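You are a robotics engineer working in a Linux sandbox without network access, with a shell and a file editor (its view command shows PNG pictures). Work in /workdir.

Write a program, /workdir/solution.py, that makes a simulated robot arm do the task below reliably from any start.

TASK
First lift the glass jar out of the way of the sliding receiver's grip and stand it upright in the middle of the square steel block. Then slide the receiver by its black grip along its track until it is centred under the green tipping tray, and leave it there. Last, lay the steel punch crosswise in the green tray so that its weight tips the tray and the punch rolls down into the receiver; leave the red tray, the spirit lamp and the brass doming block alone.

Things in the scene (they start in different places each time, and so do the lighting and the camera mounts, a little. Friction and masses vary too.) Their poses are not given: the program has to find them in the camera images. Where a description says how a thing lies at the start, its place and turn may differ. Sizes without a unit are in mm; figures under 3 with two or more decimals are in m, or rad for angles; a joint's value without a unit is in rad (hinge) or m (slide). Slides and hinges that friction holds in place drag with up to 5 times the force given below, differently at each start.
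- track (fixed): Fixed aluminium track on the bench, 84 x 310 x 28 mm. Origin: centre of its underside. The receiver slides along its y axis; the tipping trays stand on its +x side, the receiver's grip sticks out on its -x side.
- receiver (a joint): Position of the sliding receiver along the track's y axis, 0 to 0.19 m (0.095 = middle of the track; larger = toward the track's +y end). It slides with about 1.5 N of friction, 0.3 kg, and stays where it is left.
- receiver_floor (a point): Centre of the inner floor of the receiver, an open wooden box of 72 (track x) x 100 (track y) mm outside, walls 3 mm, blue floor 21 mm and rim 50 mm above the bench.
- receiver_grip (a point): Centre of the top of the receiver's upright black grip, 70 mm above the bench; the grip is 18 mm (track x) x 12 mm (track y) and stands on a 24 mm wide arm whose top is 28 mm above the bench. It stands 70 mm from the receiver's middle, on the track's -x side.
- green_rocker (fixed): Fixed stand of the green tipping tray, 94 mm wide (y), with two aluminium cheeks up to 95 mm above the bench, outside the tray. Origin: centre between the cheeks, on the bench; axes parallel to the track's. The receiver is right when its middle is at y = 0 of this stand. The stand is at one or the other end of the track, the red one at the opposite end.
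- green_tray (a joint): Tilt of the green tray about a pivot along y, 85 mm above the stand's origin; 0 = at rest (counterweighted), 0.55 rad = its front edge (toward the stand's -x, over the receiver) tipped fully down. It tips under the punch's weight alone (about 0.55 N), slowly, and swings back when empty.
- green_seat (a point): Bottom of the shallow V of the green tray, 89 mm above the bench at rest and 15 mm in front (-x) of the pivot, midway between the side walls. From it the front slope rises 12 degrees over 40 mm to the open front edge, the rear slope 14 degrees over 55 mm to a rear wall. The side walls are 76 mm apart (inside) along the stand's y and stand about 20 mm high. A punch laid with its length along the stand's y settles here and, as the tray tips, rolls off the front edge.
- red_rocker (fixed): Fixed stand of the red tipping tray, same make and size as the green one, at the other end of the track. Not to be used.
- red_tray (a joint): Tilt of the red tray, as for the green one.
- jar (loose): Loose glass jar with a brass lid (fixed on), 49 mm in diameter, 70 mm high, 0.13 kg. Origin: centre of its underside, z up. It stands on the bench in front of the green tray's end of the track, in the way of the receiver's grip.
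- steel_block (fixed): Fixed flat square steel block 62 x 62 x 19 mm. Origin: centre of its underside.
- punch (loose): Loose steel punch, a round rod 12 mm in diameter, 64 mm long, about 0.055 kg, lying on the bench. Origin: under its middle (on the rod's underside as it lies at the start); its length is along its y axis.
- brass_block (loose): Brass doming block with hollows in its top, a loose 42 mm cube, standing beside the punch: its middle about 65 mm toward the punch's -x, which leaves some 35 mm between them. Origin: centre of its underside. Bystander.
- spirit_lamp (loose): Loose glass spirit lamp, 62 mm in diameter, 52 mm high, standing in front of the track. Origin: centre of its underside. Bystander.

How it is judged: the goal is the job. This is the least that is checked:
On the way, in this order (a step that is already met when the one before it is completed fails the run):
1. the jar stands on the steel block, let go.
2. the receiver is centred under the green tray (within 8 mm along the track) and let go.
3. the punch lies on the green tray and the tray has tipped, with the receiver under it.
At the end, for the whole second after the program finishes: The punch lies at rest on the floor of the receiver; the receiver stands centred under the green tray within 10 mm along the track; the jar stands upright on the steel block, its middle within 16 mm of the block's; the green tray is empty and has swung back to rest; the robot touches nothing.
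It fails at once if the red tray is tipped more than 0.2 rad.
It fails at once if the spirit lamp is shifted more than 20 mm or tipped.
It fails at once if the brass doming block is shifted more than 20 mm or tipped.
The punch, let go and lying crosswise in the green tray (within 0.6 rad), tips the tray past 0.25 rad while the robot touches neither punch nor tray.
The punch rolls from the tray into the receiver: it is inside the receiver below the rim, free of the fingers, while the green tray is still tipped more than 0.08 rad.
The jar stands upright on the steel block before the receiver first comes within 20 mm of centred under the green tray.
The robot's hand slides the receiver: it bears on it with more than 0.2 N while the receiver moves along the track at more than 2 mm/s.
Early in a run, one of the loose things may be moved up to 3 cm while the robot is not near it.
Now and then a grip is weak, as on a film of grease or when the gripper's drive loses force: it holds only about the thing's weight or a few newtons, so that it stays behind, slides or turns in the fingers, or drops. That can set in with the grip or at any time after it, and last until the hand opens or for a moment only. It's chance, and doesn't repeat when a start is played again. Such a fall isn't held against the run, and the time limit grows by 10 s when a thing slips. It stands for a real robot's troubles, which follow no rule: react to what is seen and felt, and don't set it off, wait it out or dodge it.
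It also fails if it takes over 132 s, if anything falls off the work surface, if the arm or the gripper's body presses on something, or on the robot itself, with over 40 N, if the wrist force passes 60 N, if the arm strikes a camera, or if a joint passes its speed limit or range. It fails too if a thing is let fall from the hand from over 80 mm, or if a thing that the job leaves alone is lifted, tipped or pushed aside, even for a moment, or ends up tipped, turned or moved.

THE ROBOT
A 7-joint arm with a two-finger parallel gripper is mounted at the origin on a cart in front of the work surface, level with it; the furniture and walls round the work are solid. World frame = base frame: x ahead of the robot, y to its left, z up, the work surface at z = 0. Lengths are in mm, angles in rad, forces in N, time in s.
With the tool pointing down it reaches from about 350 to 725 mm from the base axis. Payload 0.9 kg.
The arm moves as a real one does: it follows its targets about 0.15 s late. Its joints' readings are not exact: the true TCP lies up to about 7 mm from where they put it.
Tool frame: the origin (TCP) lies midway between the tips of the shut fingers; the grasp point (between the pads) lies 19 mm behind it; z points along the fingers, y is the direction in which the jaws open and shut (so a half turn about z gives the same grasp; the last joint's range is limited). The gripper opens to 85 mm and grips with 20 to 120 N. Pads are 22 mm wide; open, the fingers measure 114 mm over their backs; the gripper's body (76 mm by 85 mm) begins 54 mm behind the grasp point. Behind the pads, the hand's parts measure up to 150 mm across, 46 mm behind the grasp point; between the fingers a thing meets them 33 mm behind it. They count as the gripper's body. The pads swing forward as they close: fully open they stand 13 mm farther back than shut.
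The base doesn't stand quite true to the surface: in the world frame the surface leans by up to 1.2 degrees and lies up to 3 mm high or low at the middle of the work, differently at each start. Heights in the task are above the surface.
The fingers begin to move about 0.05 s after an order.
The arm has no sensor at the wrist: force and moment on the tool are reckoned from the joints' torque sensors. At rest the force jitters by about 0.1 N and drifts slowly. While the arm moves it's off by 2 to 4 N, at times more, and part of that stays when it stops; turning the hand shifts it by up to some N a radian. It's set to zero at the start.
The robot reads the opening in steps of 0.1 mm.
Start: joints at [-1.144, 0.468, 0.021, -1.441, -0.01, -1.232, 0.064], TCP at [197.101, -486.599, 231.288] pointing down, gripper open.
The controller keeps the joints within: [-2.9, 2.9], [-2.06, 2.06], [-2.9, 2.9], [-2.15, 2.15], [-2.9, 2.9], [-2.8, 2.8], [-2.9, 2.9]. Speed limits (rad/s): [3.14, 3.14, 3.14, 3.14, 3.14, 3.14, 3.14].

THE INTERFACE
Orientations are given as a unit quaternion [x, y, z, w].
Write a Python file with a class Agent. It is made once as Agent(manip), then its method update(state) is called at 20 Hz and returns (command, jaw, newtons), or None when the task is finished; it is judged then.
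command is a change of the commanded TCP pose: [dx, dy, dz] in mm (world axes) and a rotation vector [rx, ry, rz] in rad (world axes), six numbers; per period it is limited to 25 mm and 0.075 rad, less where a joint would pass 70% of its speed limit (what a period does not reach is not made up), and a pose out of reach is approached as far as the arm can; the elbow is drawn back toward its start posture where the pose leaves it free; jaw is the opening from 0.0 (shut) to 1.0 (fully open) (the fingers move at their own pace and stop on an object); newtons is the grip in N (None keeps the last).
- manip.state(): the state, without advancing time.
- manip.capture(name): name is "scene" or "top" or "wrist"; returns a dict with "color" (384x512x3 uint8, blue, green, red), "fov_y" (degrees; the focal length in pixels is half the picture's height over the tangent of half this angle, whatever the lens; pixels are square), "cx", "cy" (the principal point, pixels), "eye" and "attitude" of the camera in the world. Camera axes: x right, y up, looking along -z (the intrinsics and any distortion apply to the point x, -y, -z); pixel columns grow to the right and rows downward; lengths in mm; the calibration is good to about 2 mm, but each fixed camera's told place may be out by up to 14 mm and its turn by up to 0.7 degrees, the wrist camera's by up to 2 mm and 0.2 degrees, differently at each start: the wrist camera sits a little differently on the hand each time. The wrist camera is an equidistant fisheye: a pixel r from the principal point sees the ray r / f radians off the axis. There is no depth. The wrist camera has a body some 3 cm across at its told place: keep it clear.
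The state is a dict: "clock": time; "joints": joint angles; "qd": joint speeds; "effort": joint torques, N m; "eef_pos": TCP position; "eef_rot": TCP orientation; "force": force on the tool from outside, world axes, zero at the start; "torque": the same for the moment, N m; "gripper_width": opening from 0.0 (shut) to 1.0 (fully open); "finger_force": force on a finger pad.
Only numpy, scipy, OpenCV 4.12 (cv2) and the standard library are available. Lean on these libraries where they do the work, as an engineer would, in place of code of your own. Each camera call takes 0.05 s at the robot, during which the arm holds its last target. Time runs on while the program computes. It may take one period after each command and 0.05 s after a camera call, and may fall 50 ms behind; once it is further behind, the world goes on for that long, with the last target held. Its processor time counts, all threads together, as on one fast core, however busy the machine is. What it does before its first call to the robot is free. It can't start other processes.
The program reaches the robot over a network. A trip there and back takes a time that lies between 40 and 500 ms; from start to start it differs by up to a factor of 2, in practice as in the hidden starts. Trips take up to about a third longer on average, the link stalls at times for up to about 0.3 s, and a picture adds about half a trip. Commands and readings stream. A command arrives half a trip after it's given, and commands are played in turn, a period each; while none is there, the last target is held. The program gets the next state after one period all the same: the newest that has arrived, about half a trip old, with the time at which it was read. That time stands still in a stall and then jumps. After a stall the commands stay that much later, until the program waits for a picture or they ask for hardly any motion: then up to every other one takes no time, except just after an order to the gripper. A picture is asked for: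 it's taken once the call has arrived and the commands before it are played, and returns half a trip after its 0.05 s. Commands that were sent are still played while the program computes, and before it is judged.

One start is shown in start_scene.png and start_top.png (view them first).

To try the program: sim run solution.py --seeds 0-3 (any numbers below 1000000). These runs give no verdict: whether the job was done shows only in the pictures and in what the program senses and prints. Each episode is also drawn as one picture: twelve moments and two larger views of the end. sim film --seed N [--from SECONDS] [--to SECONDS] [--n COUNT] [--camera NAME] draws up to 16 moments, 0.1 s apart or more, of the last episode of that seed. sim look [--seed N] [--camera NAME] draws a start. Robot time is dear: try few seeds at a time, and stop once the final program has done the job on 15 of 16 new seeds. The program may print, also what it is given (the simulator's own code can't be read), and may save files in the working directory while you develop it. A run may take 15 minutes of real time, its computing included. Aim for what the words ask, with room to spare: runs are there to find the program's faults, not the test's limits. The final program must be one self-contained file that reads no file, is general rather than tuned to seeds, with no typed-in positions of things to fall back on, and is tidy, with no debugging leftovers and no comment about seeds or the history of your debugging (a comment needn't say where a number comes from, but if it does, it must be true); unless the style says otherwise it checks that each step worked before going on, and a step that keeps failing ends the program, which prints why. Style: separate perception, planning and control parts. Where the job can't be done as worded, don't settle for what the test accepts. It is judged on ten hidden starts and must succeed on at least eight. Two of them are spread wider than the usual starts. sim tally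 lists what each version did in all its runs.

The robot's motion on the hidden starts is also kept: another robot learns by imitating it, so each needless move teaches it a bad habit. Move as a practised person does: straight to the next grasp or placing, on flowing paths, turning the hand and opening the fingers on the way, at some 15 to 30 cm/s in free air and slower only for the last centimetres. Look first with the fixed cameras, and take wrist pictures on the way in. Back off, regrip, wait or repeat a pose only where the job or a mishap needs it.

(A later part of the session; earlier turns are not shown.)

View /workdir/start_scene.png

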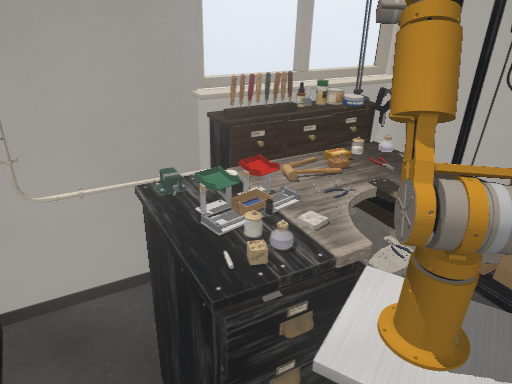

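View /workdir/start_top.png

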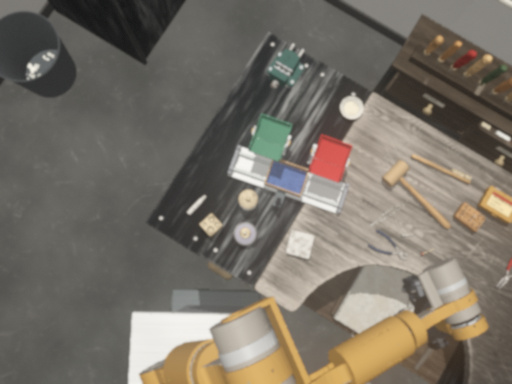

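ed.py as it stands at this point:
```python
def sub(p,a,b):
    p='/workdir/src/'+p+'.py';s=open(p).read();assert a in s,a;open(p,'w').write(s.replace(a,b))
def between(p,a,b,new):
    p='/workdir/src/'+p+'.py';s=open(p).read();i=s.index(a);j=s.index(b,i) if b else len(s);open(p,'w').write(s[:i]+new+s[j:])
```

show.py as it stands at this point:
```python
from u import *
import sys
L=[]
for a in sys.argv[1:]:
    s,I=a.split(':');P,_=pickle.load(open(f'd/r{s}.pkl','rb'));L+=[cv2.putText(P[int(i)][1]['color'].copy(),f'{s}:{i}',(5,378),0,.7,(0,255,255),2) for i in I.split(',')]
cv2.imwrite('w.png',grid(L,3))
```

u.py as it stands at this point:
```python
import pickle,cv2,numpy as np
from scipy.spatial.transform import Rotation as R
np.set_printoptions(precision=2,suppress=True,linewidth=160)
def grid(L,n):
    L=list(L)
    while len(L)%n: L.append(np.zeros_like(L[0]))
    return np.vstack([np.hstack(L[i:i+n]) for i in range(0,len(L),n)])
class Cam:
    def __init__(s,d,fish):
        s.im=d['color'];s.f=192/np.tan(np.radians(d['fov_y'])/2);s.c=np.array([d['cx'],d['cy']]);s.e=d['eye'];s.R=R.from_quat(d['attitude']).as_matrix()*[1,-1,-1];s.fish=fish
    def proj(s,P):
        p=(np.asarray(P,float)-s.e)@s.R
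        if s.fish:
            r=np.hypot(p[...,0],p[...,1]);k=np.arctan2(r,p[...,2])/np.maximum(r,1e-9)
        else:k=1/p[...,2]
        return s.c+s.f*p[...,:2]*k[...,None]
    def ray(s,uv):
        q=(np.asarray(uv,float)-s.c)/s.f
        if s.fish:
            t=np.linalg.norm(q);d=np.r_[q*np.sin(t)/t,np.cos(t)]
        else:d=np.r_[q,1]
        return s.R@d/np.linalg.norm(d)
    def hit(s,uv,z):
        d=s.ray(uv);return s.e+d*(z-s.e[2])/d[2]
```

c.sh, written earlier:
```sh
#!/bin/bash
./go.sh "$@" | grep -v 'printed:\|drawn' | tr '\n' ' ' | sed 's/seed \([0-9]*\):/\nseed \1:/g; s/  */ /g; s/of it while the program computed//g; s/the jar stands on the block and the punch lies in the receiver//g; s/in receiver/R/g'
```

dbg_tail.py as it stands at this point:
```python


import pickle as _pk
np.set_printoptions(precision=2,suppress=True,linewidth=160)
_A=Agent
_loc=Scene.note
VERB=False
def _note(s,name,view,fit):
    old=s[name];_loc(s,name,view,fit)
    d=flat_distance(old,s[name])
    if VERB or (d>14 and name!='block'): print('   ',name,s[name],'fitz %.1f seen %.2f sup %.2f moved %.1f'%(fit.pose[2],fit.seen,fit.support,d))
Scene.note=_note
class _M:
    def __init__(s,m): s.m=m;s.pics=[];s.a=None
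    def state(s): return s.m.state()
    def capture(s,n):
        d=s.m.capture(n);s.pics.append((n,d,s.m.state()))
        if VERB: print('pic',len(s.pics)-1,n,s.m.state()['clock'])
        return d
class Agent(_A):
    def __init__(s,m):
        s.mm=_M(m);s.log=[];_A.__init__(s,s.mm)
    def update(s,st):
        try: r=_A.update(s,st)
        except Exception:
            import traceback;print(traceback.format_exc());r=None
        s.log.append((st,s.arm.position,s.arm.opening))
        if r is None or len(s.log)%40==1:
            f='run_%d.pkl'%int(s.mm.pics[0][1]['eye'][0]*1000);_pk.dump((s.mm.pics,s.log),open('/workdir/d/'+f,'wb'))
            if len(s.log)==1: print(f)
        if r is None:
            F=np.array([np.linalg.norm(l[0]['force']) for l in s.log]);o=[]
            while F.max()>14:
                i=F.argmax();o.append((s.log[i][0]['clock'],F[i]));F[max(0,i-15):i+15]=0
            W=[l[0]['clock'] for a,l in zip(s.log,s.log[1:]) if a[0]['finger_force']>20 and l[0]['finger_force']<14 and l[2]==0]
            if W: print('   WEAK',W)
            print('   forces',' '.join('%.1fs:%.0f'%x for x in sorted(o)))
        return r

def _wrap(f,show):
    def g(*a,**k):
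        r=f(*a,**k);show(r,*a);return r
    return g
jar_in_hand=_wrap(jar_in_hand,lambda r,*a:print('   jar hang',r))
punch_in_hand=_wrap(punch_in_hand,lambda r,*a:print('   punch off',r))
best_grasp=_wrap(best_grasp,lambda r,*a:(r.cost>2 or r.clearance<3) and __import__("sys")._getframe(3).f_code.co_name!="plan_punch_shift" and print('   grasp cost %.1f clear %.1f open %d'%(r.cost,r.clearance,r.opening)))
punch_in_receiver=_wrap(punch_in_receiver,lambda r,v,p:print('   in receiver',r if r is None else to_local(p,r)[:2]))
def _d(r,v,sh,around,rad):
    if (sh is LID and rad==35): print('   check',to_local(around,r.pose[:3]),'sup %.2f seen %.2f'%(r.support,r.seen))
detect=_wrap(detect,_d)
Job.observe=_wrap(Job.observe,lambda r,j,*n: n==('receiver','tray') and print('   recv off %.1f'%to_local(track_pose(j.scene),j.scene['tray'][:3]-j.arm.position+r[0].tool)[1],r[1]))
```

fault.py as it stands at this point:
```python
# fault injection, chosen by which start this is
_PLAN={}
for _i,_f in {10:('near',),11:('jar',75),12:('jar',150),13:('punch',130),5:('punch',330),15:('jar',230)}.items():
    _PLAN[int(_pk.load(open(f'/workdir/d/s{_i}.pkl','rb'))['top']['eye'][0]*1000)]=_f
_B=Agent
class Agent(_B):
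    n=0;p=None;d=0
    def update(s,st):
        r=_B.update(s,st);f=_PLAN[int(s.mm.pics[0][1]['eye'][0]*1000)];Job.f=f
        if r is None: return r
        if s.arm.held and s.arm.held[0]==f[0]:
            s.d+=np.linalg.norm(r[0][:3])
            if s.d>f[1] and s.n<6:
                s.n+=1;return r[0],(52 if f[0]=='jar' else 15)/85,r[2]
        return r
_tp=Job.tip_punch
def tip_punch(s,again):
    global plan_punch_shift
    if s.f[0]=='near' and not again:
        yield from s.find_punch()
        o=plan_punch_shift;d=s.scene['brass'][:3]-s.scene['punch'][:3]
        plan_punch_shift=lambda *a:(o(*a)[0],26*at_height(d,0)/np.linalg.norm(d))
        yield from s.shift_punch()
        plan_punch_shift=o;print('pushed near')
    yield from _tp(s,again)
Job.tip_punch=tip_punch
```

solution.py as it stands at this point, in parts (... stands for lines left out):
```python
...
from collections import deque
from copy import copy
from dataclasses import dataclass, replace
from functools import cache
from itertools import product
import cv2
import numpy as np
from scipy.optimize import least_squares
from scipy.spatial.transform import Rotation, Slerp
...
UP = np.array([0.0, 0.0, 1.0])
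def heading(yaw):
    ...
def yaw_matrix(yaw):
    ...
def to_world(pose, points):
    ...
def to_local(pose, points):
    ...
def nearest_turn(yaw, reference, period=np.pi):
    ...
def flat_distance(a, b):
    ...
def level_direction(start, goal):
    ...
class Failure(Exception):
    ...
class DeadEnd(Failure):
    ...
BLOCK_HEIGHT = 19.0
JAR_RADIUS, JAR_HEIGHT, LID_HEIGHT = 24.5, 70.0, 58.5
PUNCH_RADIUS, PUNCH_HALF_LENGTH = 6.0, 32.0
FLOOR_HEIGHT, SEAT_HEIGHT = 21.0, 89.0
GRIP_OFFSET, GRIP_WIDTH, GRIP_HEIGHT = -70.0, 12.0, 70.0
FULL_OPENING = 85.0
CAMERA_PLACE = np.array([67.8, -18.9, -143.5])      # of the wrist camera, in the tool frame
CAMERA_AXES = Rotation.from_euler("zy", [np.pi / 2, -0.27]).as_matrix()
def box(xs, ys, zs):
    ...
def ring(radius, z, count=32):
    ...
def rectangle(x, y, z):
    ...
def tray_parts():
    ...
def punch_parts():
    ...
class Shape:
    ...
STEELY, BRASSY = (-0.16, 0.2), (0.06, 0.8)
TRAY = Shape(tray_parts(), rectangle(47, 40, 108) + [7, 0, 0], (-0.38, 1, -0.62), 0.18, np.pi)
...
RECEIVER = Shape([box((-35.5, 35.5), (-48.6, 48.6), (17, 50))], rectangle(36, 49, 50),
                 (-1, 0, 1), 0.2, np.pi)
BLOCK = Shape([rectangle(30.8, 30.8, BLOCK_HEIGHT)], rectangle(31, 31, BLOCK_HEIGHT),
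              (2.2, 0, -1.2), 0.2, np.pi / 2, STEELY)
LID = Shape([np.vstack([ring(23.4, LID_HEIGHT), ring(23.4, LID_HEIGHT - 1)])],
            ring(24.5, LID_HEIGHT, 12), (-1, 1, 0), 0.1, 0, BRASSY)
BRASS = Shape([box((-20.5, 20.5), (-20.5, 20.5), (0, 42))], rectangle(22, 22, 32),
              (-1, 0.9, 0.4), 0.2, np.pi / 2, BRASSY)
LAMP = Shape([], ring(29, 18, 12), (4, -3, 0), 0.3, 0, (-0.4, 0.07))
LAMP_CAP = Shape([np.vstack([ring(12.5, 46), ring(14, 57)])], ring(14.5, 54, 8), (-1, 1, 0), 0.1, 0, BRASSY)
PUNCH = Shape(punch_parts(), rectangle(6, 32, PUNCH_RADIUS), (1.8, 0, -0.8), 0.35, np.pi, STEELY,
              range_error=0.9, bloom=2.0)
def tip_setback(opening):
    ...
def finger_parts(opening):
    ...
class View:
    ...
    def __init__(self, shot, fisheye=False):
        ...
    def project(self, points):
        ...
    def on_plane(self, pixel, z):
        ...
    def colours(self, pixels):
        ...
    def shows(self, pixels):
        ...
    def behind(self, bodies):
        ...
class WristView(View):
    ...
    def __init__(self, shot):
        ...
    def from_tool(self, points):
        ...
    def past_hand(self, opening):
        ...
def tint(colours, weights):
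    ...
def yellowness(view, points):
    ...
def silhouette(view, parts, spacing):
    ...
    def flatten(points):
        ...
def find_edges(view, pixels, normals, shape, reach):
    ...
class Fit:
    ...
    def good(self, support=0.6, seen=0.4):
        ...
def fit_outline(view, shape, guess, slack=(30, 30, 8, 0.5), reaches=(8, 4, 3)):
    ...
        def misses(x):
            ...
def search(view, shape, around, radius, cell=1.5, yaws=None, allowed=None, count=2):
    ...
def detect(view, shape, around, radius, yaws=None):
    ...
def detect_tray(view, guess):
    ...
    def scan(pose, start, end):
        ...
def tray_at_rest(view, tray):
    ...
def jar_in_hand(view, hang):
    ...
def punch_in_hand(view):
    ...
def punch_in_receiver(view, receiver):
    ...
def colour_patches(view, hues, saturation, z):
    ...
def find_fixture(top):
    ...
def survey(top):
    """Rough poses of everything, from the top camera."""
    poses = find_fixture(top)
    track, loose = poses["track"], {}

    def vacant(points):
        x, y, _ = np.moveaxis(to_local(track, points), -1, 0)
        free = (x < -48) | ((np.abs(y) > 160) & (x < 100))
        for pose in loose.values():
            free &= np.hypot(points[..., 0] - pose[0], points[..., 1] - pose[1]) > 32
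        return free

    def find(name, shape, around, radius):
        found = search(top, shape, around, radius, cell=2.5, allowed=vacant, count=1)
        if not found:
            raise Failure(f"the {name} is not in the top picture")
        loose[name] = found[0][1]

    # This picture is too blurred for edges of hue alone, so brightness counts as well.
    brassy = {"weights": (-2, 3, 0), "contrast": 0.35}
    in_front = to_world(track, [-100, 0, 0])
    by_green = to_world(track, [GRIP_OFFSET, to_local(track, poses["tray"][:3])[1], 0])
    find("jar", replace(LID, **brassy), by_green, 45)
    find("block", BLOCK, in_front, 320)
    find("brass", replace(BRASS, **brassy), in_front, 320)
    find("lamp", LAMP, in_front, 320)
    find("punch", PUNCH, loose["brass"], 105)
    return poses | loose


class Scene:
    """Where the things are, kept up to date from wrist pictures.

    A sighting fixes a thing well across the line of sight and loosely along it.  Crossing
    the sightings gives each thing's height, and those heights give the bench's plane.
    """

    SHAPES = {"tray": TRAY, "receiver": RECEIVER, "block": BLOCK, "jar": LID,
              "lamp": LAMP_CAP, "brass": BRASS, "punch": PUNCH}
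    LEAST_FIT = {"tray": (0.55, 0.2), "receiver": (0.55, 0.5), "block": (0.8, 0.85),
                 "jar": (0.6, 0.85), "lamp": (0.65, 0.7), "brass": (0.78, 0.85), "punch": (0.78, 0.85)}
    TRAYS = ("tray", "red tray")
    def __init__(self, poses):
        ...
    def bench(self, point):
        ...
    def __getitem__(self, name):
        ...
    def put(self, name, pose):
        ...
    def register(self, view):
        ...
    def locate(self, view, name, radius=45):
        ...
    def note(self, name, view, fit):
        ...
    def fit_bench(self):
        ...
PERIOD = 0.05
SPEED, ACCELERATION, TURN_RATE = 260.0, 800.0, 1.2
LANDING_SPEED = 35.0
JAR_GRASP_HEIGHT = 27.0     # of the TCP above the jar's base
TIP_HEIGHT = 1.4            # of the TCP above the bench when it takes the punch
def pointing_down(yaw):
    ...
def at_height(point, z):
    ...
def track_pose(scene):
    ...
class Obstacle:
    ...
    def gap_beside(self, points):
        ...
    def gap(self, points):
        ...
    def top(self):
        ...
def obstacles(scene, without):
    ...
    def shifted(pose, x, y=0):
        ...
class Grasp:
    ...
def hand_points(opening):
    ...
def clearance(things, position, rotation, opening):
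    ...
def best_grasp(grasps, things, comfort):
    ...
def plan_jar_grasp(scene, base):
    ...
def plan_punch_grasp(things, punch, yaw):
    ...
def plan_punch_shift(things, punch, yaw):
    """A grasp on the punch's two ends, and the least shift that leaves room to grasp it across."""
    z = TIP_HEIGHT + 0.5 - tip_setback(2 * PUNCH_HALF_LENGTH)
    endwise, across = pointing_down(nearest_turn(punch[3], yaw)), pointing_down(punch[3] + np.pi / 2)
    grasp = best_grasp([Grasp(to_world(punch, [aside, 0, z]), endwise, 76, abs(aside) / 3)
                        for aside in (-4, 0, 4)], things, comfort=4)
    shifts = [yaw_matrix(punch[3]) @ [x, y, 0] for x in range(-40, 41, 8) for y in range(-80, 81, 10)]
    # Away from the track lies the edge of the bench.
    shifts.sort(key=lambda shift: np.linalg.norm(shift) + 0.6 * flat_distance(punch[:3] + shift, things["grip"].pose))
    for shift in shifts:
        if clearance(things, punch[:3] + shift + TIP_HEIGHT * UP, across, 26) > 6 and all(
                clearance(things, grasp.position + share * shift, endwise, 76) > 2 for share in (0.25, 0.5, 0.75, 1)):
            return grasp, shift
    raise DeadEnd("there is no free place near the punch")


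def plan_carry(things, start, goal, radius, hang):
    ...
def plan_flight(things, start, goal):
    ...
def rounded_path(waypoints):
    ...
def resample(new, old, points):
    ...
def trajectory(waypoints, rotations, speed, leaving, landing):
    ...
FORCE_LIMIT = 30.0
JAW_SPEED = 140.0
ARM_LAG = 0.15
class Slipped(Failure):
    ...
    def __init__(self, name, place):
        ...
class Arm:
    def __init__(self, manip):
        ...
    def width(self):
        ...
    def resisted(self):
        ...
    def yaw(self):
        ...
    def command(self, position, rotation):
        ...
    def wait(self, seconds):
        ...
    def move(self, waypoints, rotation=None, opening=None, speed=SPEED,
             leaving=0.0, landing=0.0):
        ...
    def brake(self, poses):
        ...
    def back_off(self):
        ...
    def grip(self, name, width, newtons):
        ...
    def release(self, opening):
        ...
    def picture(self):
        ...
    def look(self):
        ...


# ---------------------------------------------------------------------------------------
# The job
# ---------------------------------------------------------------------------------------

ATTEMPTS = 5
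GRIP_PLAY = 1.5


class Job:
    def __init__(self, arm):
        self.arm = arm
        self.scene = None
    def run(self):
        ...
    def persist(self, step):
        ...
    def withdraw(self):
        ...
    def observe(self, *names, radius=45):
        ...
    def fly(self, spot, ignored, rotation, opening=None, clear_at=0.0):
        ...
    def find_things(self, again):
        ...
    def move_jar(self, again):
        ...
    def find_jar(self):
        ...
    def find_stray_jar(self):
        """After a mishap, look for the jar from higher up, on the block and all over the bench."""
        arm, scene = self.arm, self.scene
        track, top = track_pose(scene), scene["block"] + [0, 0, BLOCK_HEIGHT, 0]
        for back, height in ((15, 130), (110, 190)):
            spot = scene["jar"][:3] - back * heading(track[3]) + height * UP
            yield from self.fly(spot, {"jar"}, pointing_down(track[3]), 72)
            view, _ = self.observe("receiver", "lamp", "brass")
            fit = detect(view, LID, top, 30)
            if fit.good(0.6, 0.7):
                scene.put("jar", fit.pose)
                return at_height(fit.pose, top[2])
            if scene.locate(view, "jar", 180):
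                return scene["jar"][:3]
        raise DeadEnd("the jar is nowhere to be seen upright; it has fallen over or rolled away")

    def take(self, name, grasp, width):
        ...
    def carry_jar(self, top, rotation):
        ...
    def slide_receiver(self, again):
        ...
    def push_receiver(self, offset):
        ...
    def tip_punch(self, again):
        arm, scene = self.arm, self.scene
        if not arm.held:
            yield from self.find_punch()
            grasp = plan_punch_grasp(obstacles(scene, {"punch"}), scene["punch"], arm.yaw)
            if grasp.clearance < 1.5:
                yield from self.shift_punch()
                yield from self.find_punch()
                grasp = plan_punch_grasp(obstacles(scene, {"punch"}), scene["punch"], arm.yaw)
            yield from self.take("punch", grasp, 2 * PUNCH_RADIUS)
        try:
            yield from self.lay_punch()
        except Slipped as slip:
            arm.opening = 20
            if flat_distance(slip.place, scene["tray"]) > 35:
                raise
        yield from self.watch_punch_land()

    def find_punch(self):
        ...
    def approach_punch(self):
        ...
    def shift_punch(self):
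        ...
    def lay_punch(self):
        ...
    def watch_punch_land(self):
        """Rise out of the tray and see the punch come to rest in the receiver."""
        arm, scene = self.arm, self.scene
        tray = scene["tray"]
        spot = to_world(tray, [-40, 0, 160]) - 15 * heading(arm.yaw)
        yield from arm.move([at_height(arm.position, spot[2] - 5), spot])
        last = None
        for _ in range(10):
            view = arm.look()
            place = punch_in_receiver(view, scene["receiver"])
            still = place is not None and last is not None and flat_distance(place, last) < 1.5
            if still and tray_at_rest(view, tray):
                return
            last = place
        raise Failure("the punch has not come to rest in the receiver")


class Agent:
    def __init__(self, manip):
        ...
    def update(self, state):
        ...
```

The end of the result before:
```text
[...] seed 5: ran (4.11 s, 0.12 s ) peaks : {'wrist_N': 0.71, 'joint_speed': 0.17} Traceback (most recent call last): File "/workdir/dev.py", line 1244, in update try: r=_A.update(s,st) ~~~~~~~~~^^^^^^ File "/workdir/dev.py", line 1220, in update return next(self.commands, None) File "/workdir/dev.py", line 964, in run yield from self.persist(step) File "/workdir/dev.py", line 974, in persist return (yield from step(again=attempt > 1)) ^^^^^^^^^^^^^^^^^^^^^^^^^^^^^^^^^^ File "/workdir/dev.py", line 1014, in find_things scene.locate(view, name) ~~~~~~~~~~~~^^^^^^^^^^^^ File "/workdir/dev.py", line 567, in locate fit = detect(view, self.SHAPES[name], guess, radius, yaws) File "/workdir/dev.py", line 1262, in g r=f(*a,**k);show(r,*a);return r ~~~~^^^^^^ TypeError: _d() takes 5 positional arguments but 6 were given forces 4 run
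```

```bash
cd /workdir; sed -i 's/def _d(r,v,sh,around,rad):/def _d(r,v,sh,around,rad,*_):/' dbg_tail.py; ./c.sh 124 | tee o3; grep -q Done o3 && { ./c.sh 125-133; echo; ./c.sh 10,11,13,5 fault.py; }
```

```text

seed 124: ran (25.71 s, 0.42 s ) peaks : {'wrist_N': 14.38, 'joint_speed': 0.39} jar hang [-1.81 -0.11 27.79] check [-1.27 -0.19 2.65] sup 0.91 seen 1.00 recv off -1.0 {'tray', 'receiver'} punch off 1.5 R [-8.5 6.5] R [-6.01 6.7 ] R [-5.99 6.48] Done: . forces 7.0s:19 1 run 
seed 125: ran (30.74 s, 0.39 s ) peaks : {'wrist_N': 12.57, 'joint_speed': 0.3} jar hang [-1.14 0.92 28.41] check [-1.36 0. -0.12] sup 0.86 seen 1.00 recv off -1.2 {'tray', 'receiver'} tip_punch, attempt 1: the punch slipped from the fingers. punch off 2.0 R [-12.89 7.11] R [-7.65 7.3 ] R [-7.68 6.93] Done: . WEAK [19.0417] forces 7.0s:16 
seed 126: ran (24.85 s, 0.39 s ) peaks : {'wrist_N': 11.19, 'joint_speed': 0.38} jar hang [-2.25 -0.63 27.4 ] check [-1.79 -0.46 -0.37] sup 0.93 seen 1.00 recv off -0.2 {'tray', 'receiver'} punch off 1.75 R [-19.82 -0.47] R [-11.56 -0.43] R [-11.55 -0.47] Done: . forces 6.0s:14 18.1s:15 
seed 127: ran (26.72 s, 0.43 s ) peaks : {'wrist_N': 17.25, 'joint_speed': 0.32} jar hang [-1.7 -0.44 30.22] check [-1.78 0.14 -0.37] sup 0.93 seen 1.00 recv off -1.2 {'tray', 'receiver'} punch off 2.75 R [-12.44 2.6 ] R [-6.92 3.32] R [-6.94 3.33] Done: . forces 7.2s:19 
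seed 128: ran (26.29 s, 0.42 s ) peaks : {'wrist_N': 10.88, 'joint_speed': 0.35} jar hang [-1.58 1.51 28.01] check [-0.83 0.62 1.17] sup 0.95 seen 1.00 recv off 2.2 {'receiver', 'tray'} grasp cost 0.2 clear 2.1 open 26 punch off 0.25 R [-12.13 -5.25] R [-11.19 -4.38] Done: . forces 
seed 129: ran (25.07 s, 0.41 s ) peaks : {'wrist_N': 11.89, 'joint_speed': 0.32} jar hang [-0.03 -0.64 31.34] check [-4.2 1.86 -6.25] sup 0.78 seen 1.00 recv off -3.0 {'receiver', 'tray'} punch off 0.75 R [-25.2 5.19] R [-24.6 3.87] Done: . forces 
seed 130: ran (26.48 s, 0.41 s ) peaks : {'wrist_N': 9.81, 'joint_speed': 0.29} jar hang [-0.47 1.84 29.01] check [-1.05 -0.35 -2.07] sup 0.84 seen 1.00 recv off 0.8 {'tray', 'receiver'} punch off 2.75 R [-14.08 8.14] R [-14.07 8.13] Done: . forces 6.9s:19 
seed 131: ran (24.59 s, 0.37 s ) peaks : {'wrist_N': 16.38, 'joint_speed': 0.38} jar hang [-0.75 -0.73 28.78] check [0.04 0.35 1.86] sup 0.81 seen 1.00 recv off -1.8 {'receiver', 'tray'} punch off 1.5 R [-21.33 -3.25] R [-12.83 -3.29] R [-12.87 -3.18] Done: . forces 17.5s:19 
seed 132: ran (24.22 s, 0.38 s ) peaks : {'wrist_N': 11.43, 'joint_speed': 0.28} jar hang [-1.65 1.15 28.91] check [-2.29 0.34 0.03] sup 0.82 seen 1.00 recv off -0.2 {'receiver', 'tray'} punch off 2.5 R [-17.19 5.88] R [-12.11 6.04] R [-12.07 6.18] Done: . forces 6.1s:15 
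seed 133: ran (23.52 s, 0.42 s ) peaks : {'wrist_N': 16.47, 'joint_speed': 0.38} jar hang [-0.56 -0.19 29.51] check [-3.13 -1.55 -2.1 ] sup 0.85 seen 1.00 recv off 0.8 {'tray', 'receiver'} punch off 0.5 R [-14.96 9.82] R [-13.64 10.18] Done: . forces 6.1s:18 17.5s:20 9 run 

seed 10: ran (37.67 s, 0.5 s ) peaks : {'wrist_N': 15.6, 'joint_speed': 0.35} jar hang [-2.96 -0.42 26.47] check [-0.69 0.03 4.19] sup 0.97 seen 1.00 recv off -1.3 {'tray', 'receiver'} pushed near grasp cost 1.0 clear -3.8 open 26 punch off 0.25 R [-11.9 2.94] R [-7.45 2.79] R [-7.45 2.88] Done: . forces 30.6s:15 
seed 11: ran (12.76 s, 0.47 s ) peaks : {'wrist_N': 9.15, 'joint_speed': 0.17} move_jar, attempt 1: the jar slipped from the fingers. Stopped: the jar is nowhere to be seen upright; it has fallen over or rolled away. WEAK [7.3167] forces 
seed 13: ran (33.24 s, 0.68 s ) peaks : {'wrist_N': 15.14, 'joint_speed': 0.45} jar hang [-2.03 1.28 26.89] check [-1.7 -0.48 -0. ] sup 0.88 seen 1.00 recv off 0.8 {'tray', 'receiver'} tip_punch, attempt 1: the punch slipped from the fingers. punch [471.93 41.56 -1.28 3.49] fitz -0.7 seen 1.00 sup 1.00 moved 76.1 punch off 0.5 R [-13.48 9.61] R [-12.92 9.3 ] Done: . WEAK [18.25] forces 17.4s:17 
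seed 5: ran (24.31 s, 0.38 s ) peaks : {'wrist_N': 11.05, 'joint_speed': 0.36} jar hang [-1.4 1.09 27.99] check [-3.46 -1.14 -2.74] sup 0.91 seen 1.00 recv off -0.6 {'receiver'} punch off 0.75 R [-20.28 4.25] R [-20.34 4.08] Done: . forces 4 run
```

```bash
cd /workdir; python3 - <<'E'
from ed import *
sub('g_job',"flat_distance(place, last) < 1.5","flat_distance(place, last) < 0.8")
sub('e_plan','''    shifts.sort(key=lambda shift: np.linalg.norm(shift) + 0.6 * flat_distance(punch[:3] + shift, things["grip"].pose))
    for shift in shifts:
        if clearance(things, punch[:3] + shift + TIP_HEIGHT * UP, across, 26) > 6 and all(
                clearance(things, grasp.position + share * shift, endwise, 76) > 2 for share in (0.25, 0.5, 0.75, 1)):
            return grasp, shift''','''    inward = things["grip"].pose[:3] - punch[:3]
    for shift in sorted(shifts, key=lambda shift: np.linalg.norm(shift) + 0.6 * flat_distance(shift, inward)):
        way = grasp.position + np.linspace(shift / 4, shift, 4)
        if (clearance(things, punch[:3] + shift + TIP_HEIGHT * UP, across, 26) > 6
                and all(clearance(things, point, endwise, 76) > 2 for point in way)):
            return grasp, shift''')
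sub('g_job','''            arm.opening = 20
            if flat''','''            # Over the tray, a slip only lays the punch there early.
            arm.opening = 20
            if flat''')
sub('d_scene','''    LEAST_FIT = {''','''    # Least support and share in view for a fit to count as a sighting.
    LEAST_FIT = {''')
sub('g_job',"GRIP_PLAY = 1.5","GRIP_PLAY = 1.5     # between the fingers and the receiver's grip")
E
sed -i "s/5:('punch',330)/5:('punch',275)/" fault.py; ./c.sh 5 fault.py; echo; awk 'length>112{print FILENAME": "FNR": "length}' solution.py; wc -l solution.py; python3 -m pyflakes solution.py; grep -n "print\|seed\|open(" solution.py
python3 - <<'E'
import pickle,re
s=open('solution.py').read()
for n in set(re.findall(r'def (\w+)',s)+re.findall(r'\b([A-Z_]{3,})\b',s)):
    if len(re.findall(r'\b'+n+r'\b',s))<2: print('unused',n)
P,log=pickle.load(open('d/r130.pkl','rb'));t=[l[0]['clock'] for l in log if l[0]['finger_force']>20][-1];print(t)
import os;os.system(f'sim film --seed 130 --from {t-.1:.1f} --to {t+1.4:.1f} --n 16 --camera wrist')
E
cp $(ls -t pics/part* | head -1) z.png
```

View /workdir/z.png

```text

seed 5: ran (24.08 s, 0.37 s ) peaks : {'wrist_N': 10.91, 'joint_speed': 0.36} jar hang [-1.35 1.05 27.96] check [-3.46 -1.07 -2.73] sup 0.91 seen 1.00 recv off 0.9 {'tray', 'receiver'} punch off None R [-16.23 4.89] R [-16.33 5.04] Done: . WEAK [20.0] forces 1 run 
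solution.py: 713: 121
1223 solution.py
solution.py:1051:9: local variable 'arm' is assigned to but never used
967:            print("Done: the jar stands on the block and the punch lies in the receiver.")
969:            print(f"Stopped: {failure}.")
980:                print(f"{step.__name__}, attempt {attempt}: {failure}.")
picture: /workdir/pics/part_2_130.png
unused CC_STAT_AREA
unused update
unused FILLED
unused __getitem__
unused BORDER_REPLICATE
unused INTER_LINEAR
22.9333
```

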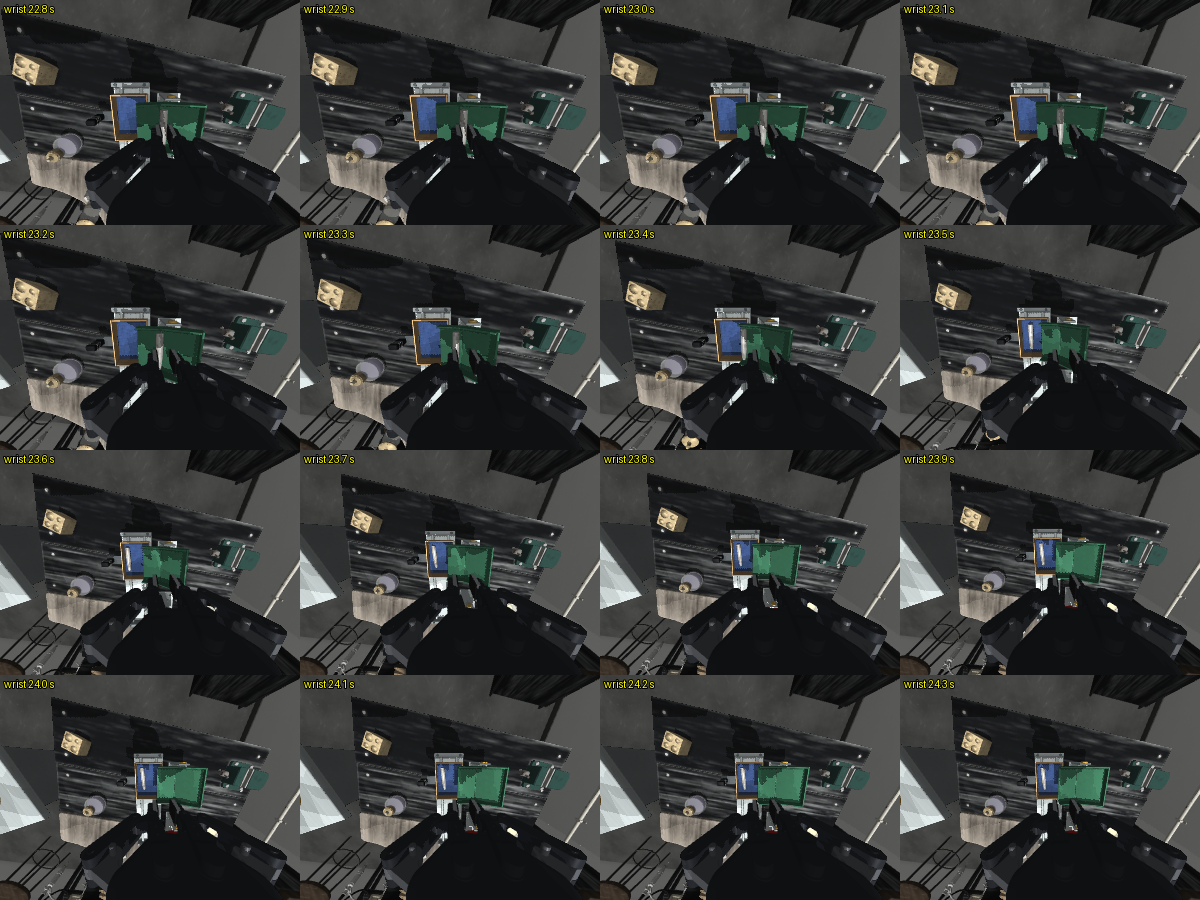

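```bash
cd /workdir; python3 - <<'E'
from ed import *
sub('g_job','''over the bench."""
        arm, scene = self.arm, self.scene''','''over the bench."""
        scene = self.scene''')
E
sed -n 713p solution.py; cat > mid.py <<'E'
_w=Job.watch_punch_land
def _ww(s):
    for i,c in enumerate(_w(s)):
        if i==6:
            v=s.arm.look();T=s.scene['tray'];o=[]
            for a in np.arange(0,.58,.04):
                M=Rotation.from_euler('y',-a);sh=replace(TRAY,parts=[M.apply(p-[15,0,85])+[15,0,85] for p in TRAY.parts])
                p,n=silhouette(v,[to_world(T,q) for q in sh.parts],2);px=v.project(p);d,f=find_edges(v,px,n,sh,6);k=v.shows(px)
                o.append((np.where(f,np.minimum(abs(d),5),5)[k].mean(),a))
            print('TILT %.2f (miss %.1f px) tips above seat %.1f'%(min(o)[1],min(o)[0],v.tool[2]-T[2]-89))
        yield c
Job.watch_punch_land=_ww
E
./c.sh 108,129,130 mid.py; python3 show.py 108:8 129:8 130:8
```

View /workdir/w.png

```text
    grasps = [Grasp(base + JAR_GRASP_HEIGHT * UP, pointing_down(yaw + turn), opening, 3 * abs(turn) + (72 - opening) / 5)

seed 108: ran (25.31 s, 0.47 s ) peaks : {'wrist_N': 15.11, 'joint_speed': 0.42} jar hang [-1.53 0.43 29.31] check [-2.13 -3.35 -4.82] sup 0.80 seen 1.00 recv off -1.1 {'receiver', 'tray'} punch off 1.5 TILT 0.08 (miss 0.8 px) tips above seat 9.4 R [-5.2 11.17] R [-4.96 10.83] Done: . WEAK [18.475] forces 18.4s:19 
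seed 129: ran (25.8 s, 0.46 s ) peaks : {'wrist_N': 11.31, 'joint_speed': 0.32} jar hang [-0.22 -0.62 30.96] check [-4.06 1.82 -6.14] sup 0.78 seen 1.00 recv off -3.1 {'tray', 'receiver'} punch off 0.75 TILT 0.08 (miss 1.8 px) tips above seat 10.8 R [-4.51 4.54] R [-4.5 4.55] Done: . forces 6.6s:15 
seed 130: ran (27.53 s, 0.42 s ) peaks : {'wrist_N': 9.41, 'joint_speed': 0.29} jar hang [-0.95 1.9 28.26] check [-1.51 -0.41 -2.11] sup 0.85 seen 1.00 recv off 0.7 {'tray', 'receiver'} punch off 2.75 TILT 0.36 (miss 0.9 px) tips above seat 9.2 R [-13.67 6.85] R [-13.67 7.22] Done: . forces 3 run
```

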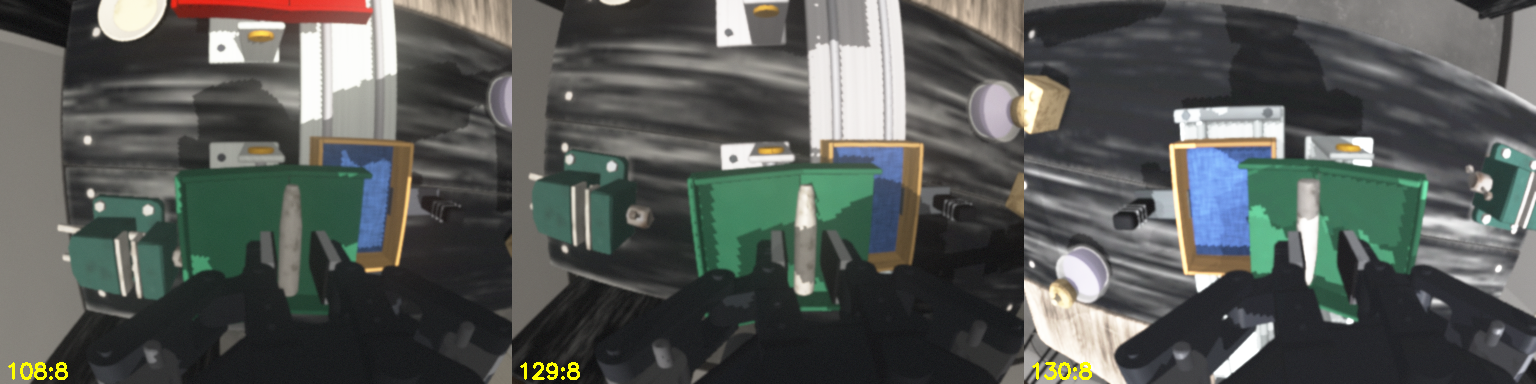

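```bash
cd /workdir; python3 - <<'E'
from ed import *
sub('e_plan',"opening, 3 * abs(turn)","opening,\n                    3 * abs(turn)")
E
cat src/*.py > solution.py; python3 -m pyflakes solution.py; sim run solution.py --seeds 2000-2007 > f1.txt; sim run solution.py --seeds 2008-2015 > f2.txt; cat f1.txt f2.txt | sed 's/(forces smoothed.*limit)//' | grep -v 'printed:\|drawn'; sim tally | tail -2
python3 - <<'E'
from u import *
import re
F=re.findall(r'picture: (\S+)',open('f1.txt').read()+open('f2.txt').read());L=[]
for f in F:
    im=cv2.imread(f);a=im[675+80:675+300,170:470];b=cv2.resize(im[450+70:450+170,900+80:900+216],(300,220),interpolation=cv2.INTER_CUBIC)
    L.append(cv2.putText(np.hstack([a,b]),f[-8:-4],(5,20),0,.6,(0,255,255),2))
cv2.imwrite('z.png',grid(L,3));print(len(F))
E
```

View /workdir/z.png

```text
seed 2000: ran (24.32 s, 0.17 s of it while the program computed)
  peaks : {'wrist_N': 18.92, 'joint_speed': 0.39}
    Done: the jar stands on the block and the punch lies in the receiver.
seed 2001: ran (34.95 s, 0.2 s of it while the program computed)
  peaks : {'wrist_N': 13.15, 'joint_speed': 0.27}
    move_jar, attempt 1: the jar slipped from the fingers.
    move_jar, attempt 2: the jar slipped from the fingers.
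    Done: the jar stands on the block and the punch lies in the receiver.
seed 2002: ran (29.67 s, 0.19 s of it while the program computed)
  peaks : {'wrist_N': 10.54, 'joint_speed': 0.35}
    tip_punch, attempt 1: the punch slipped from the fingers.
    Done: the jar stands on the block and the punch lies in the receiver.
seed 2003: ran (23.27 s, 0.23 s of it while the program computed)
  peaks : {'wrist_N': 9.88, 'joint_speed': 0.36}
    Done: the jar stands on the block and the punch lies in the receiver.
seed 2004: ran (24.04 s, 0.29 s of it while the program computed)
  peaks : {'wrist_N': 15.48, 'joint_speed': 0.34}
    Done: the jar stands on the block and the punch lies in the receiver.
seed 2005: ran (24.72 s, 0.26 s of it while the program computed)
  peaks : {'wrist_N': 14.03, 'joint_speed': 0.34}
    Done: the jar stands on the block and the punch lies in the receiver.
seed 2006: ran (25.58 s, 0.13 s of it while the program computed)
  peaks : {'wrist_N': 17.44, 'joint_speed': 0.39}
    Done: the jar stands on the block and the punch lies in the receiver.
seed 2007: ran (24.67 s, 0.22 s of it while the program computed)
  peaks : {'wrist_N': 8.7, 'joint_speed': 0.34}
    Done: the jar stands on the block and the punch lies in the receiver.
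8 run
seed 2008: ran (25.74 s, 0.25 s of it while the program computed)
  peaks : {'wrist_N': 14.59, 'joint_speed': 0.37}
    Done: the jar stands on the block and the punch lies in the receiver.
seed 2009: ran (33.47 s, 0.23 s of it while the program computed)
  peaks : {'wrist_N': 13.93, 'joint_speed': 0.31}
    move_jar, attempt 1: the jar slipped from the fingers.
    move_jar, attempt 2: the jar slipped from the fingers.
    Done: the jar stands on the block and the punch lies in the receiver.
seed 2010: ran (26.48 s, 0.22 s of it while the program computed)
  peaks : {'wrist_N': 10.68, 'joint_speed': 0.37}
    Done: the jar stands on the block and the punch lies in the receiver.
seed 2011: ran (35.12 s, 0.25 s of it while the program computed)
  peaks : {'wrist_N': 23.39, 'joint_speed': 0.37}
    move_jar, attempt 1: the jar slipped from the fingers.
    move_jar, attempt 2: the jar slipped from the fingers.
    Done: the jar stands on the block and the punch lies in the receiver.
seed 2012: ran (29.23 s, 0.07 s of it while the program computed)
  peaks : {'wrist_N': 20.97, 'joint_speed': 0.4}
    move_jar, attempt 1: the jar slipped from the fingers.
    Done: the jar stands on the block and the punch lies in the receiver.
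seed 2013: ran (25.54 s, 0.27 s of it while the program computed)
  peaks : {'wrist_N': 15.01, 'joint_speed': 0.38}
    Done: the jar stands on the block and the punch lies in the receiver.
seed 2014: ran (28.23 s, 0.23 s of it while the program computed)
  peaks : {'wrist_N': 16.46, 'joint_speed': 0.4}
    move_jar, attempt 1: the jar slipped from the fingers.
    Done: the jar stands on the block and the punch lies in the receiver.
seed 2015: ran (36.18 s, 0.25 s of it while the program computed)
  peaks : {'wrist_N': 21.49, 'joint_speed': 0.41}
    move_jar, attempt 1: the jar slipped from the fingers.
    move_jar, attempt 2: the jar slipped from the fingers.
    Done: the jar stands on the block and the punch lies in the receiver.
8 run
version 17, dev.py: 3 runs, on seeds 108,129-130; peak wrist force 15 N, highest fall 62 mm, largest shift of a thing to be left alone 0 mm
version 18, solution.py as it stands: 16 runs, on seeds 2000-2015; peak wrist force 23 N, highest fall 64 mm, largest shift of a thing to be left alone 0 mm
16
```

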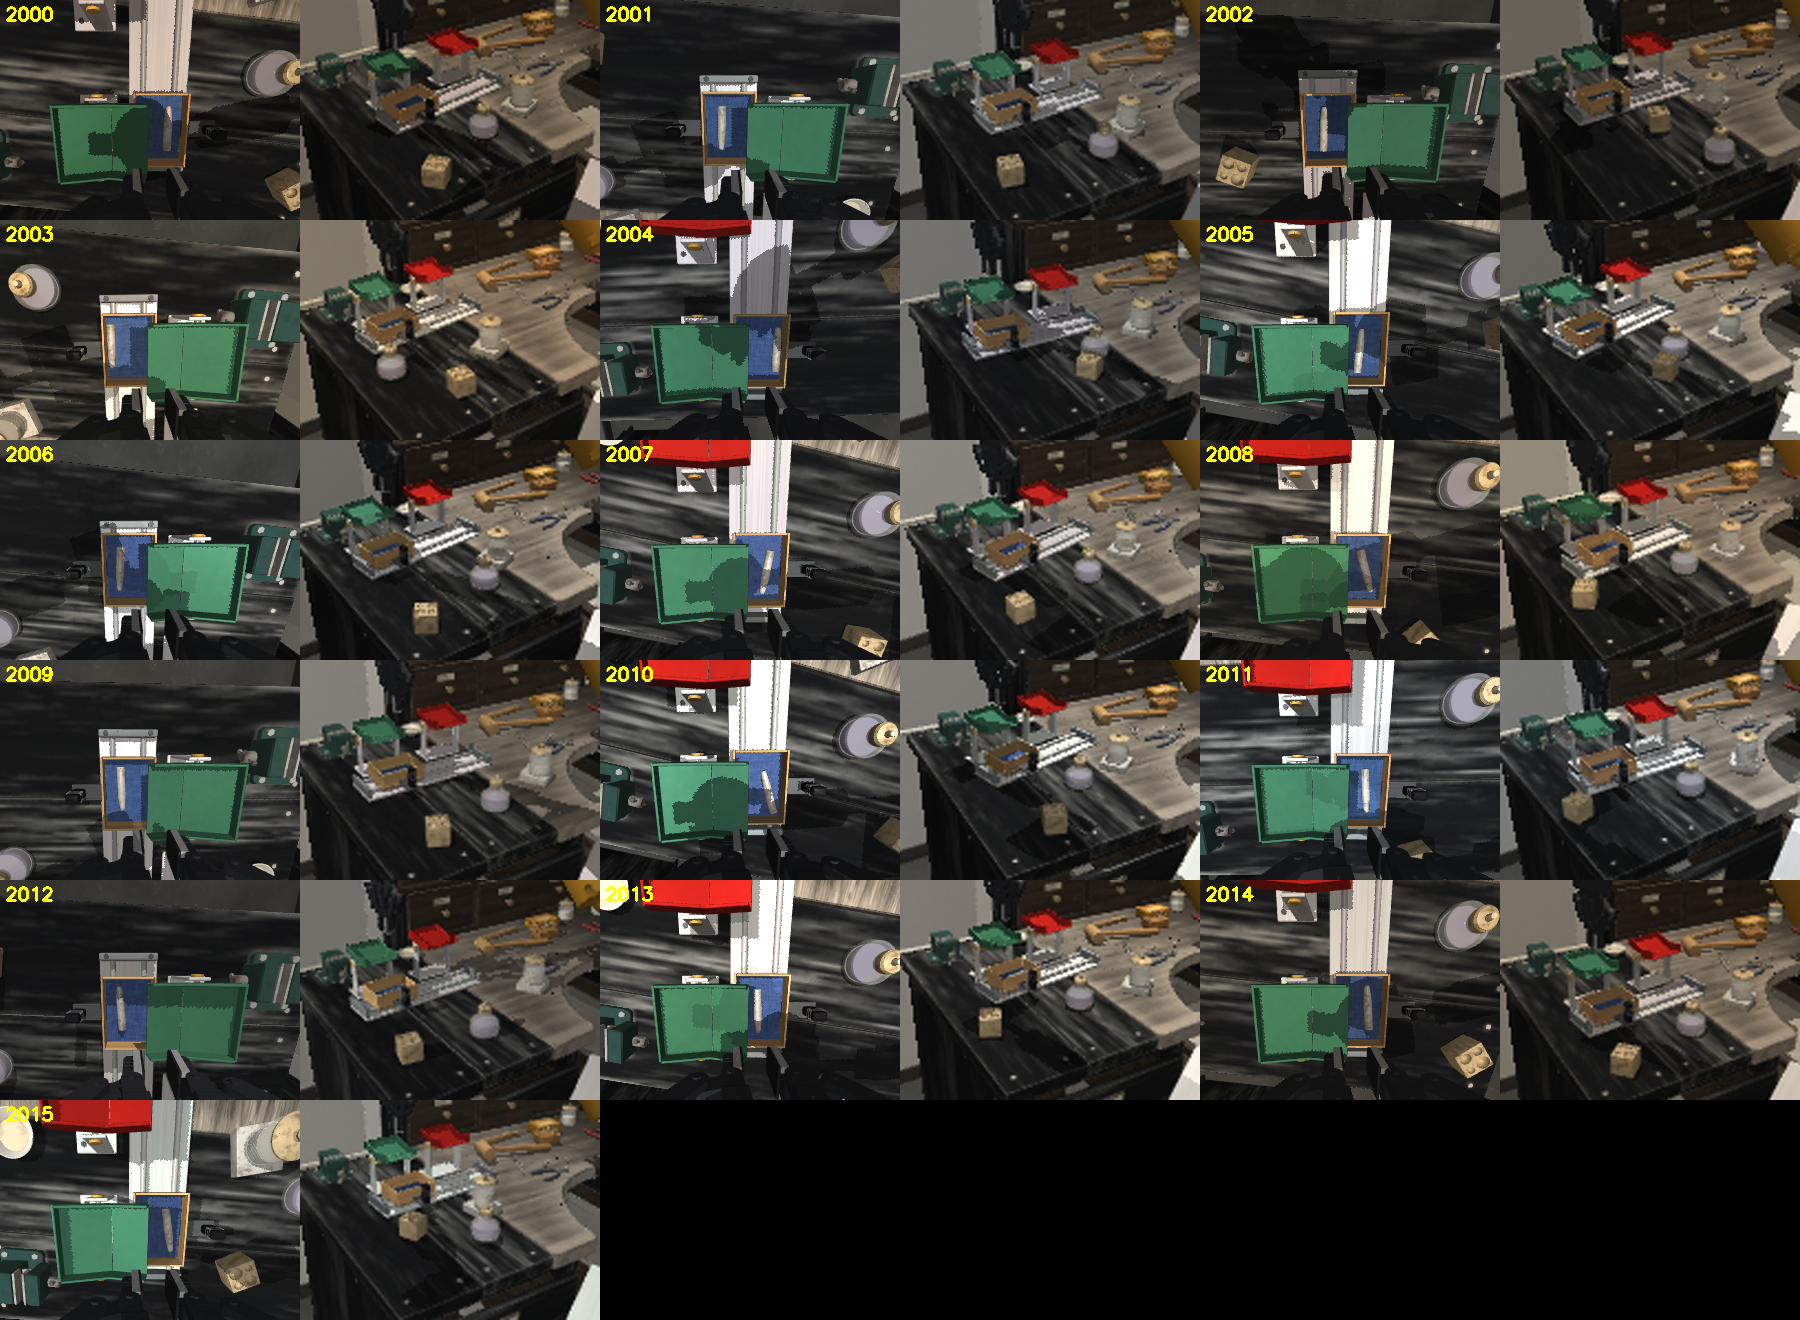

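```bash
cd /workdir; for s in 2011 2012; do sim film --seed $s --from 6.0 --to 8.8 --n 12 --camera wrist; done; python3 - <<'E'
import glob,cv2,numpy as np
cv2.imwrite('z.png',np.vstack([cv2.imread(glob.glob(f'pics/part_*_{s}.png')[0]) for s in (2011,2012)]))
E
sim tally | cut -c1-200
```

View /workdir/z.png

```text
picture: /workdir/pics/part_3_2011.png
picture: /workdir/pics/part_4_2012.png
versions 1-6: 27 runs
version 7, dev.py: 6 runs, on seeds 3-4,6-9; peak wrist force 28 N, highest fall 59 mm, largest shift of a thing to be left alone 0 mm
version 8, dev.py: 5 runs, on seeds 10-13,15; peak wrist force 38 N, highest fall 653 mm, largest shift of a thing to be left alone 0 mm
version 9, dev.py: 12 runs, on seeds 100-111; peak wrist force 20 N, highest fall 64 mm, largest shift of a thing to be left alone 0 mm
version 10, dev.py: 14 runs, on seeds 108,111-123; peak wrist force 27 N, highest fall 63 mm, largest shift of a thing to be left alone 0 mm
version 11, dev.py: 2 runs, on seeds 115,122; peak wrist force 12 N, highest fall 64 mm, largest shift of a thing to be left alone 0 mm
version 12, dev.py: 14 runs, on seeds 124-137; peak wrist force 1 N, highest fall 0 mm, largest shift of a thing to be left alone 0 mm
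version 13, dev.py: 4 runs, on seeds 5,10-11,13; peak wrist force 1 N, highest fall 0 mm, largest shift of a thing to be left alone 0 mm
version 14, dev.py: 10 runs, on seeds 124-133; peak wrist force 17 N, highest fall 62 mm, largest shift of a thing to be left alone 0 mm
version 15, dev.py: 4 runs, on seeds 5,10-11,13; peak wrist force 16 N, highest fall 54 mm, largest shift of a thing to be left alone 0 mm
version 16, dev.py: 1 runs, on seeds 5; peak wrist force 11 N, highest fall 28 mm, largest shift of a thing to be left alone 0 mm
version 17, dev.py: 3 runs, on seeds 108,129-130; peak wrist force 15 N, highest fall 62 mm, largest shift of a thing to be left alone 0 mm
version 18, solution.py as it stands: 16 runs, on seeds 2000-2015; peak wrist force 23 N, highest fall 64 mm, largest shift of a thing to be left alone 0 mm
```

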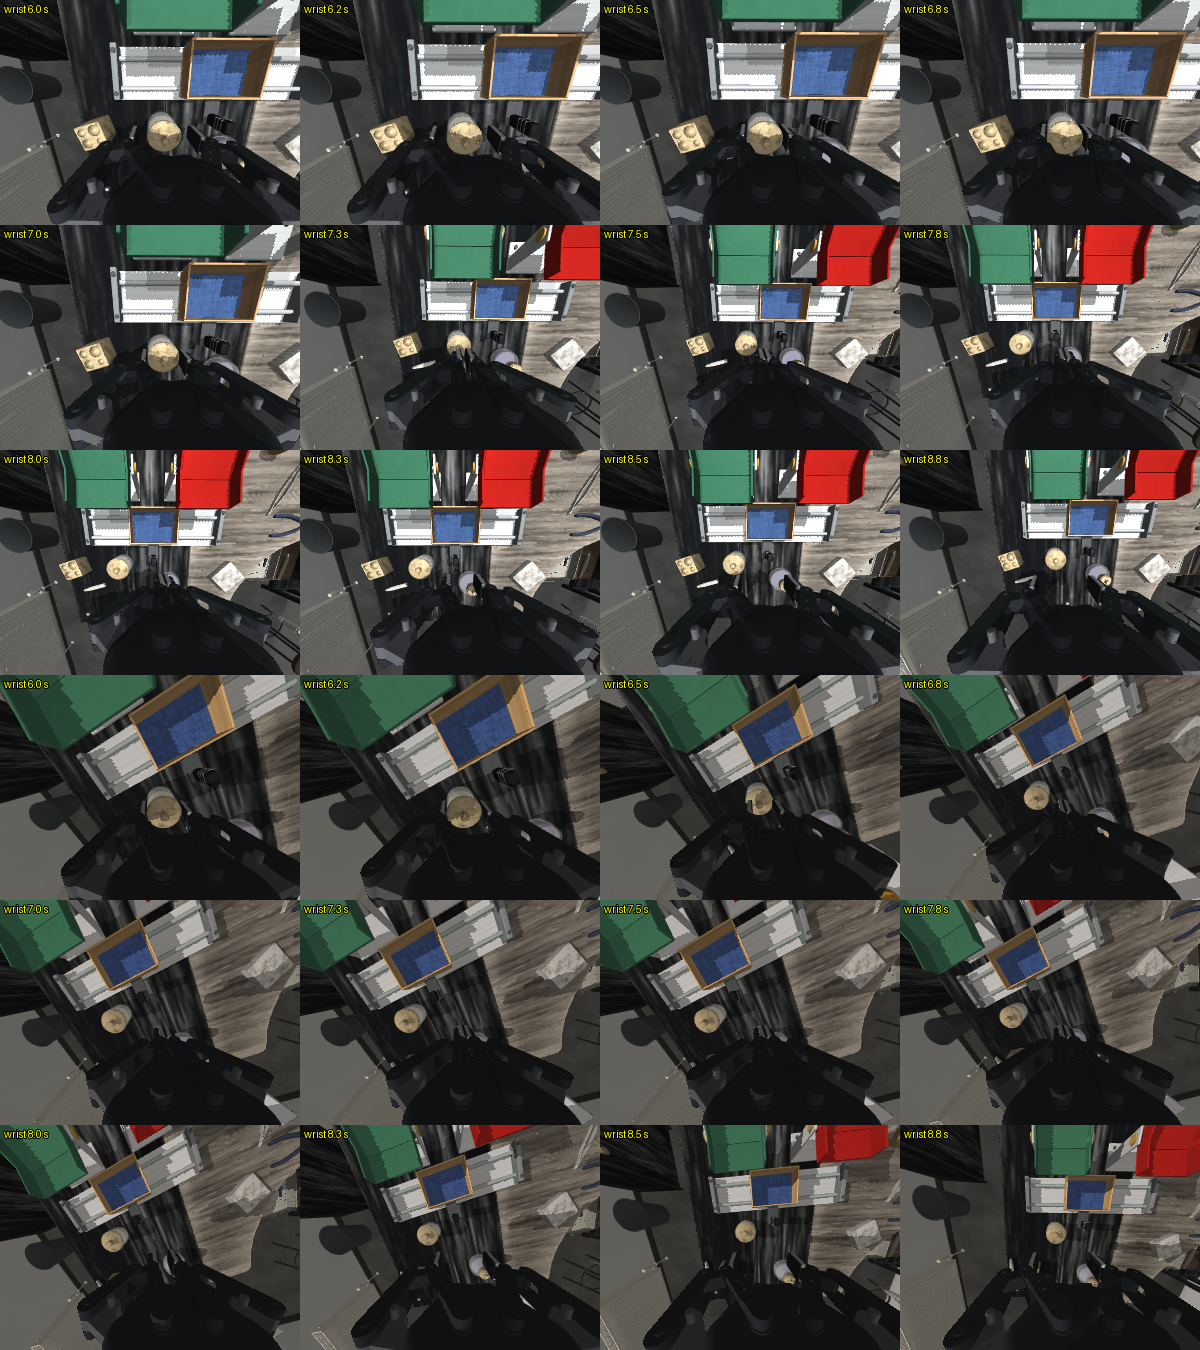

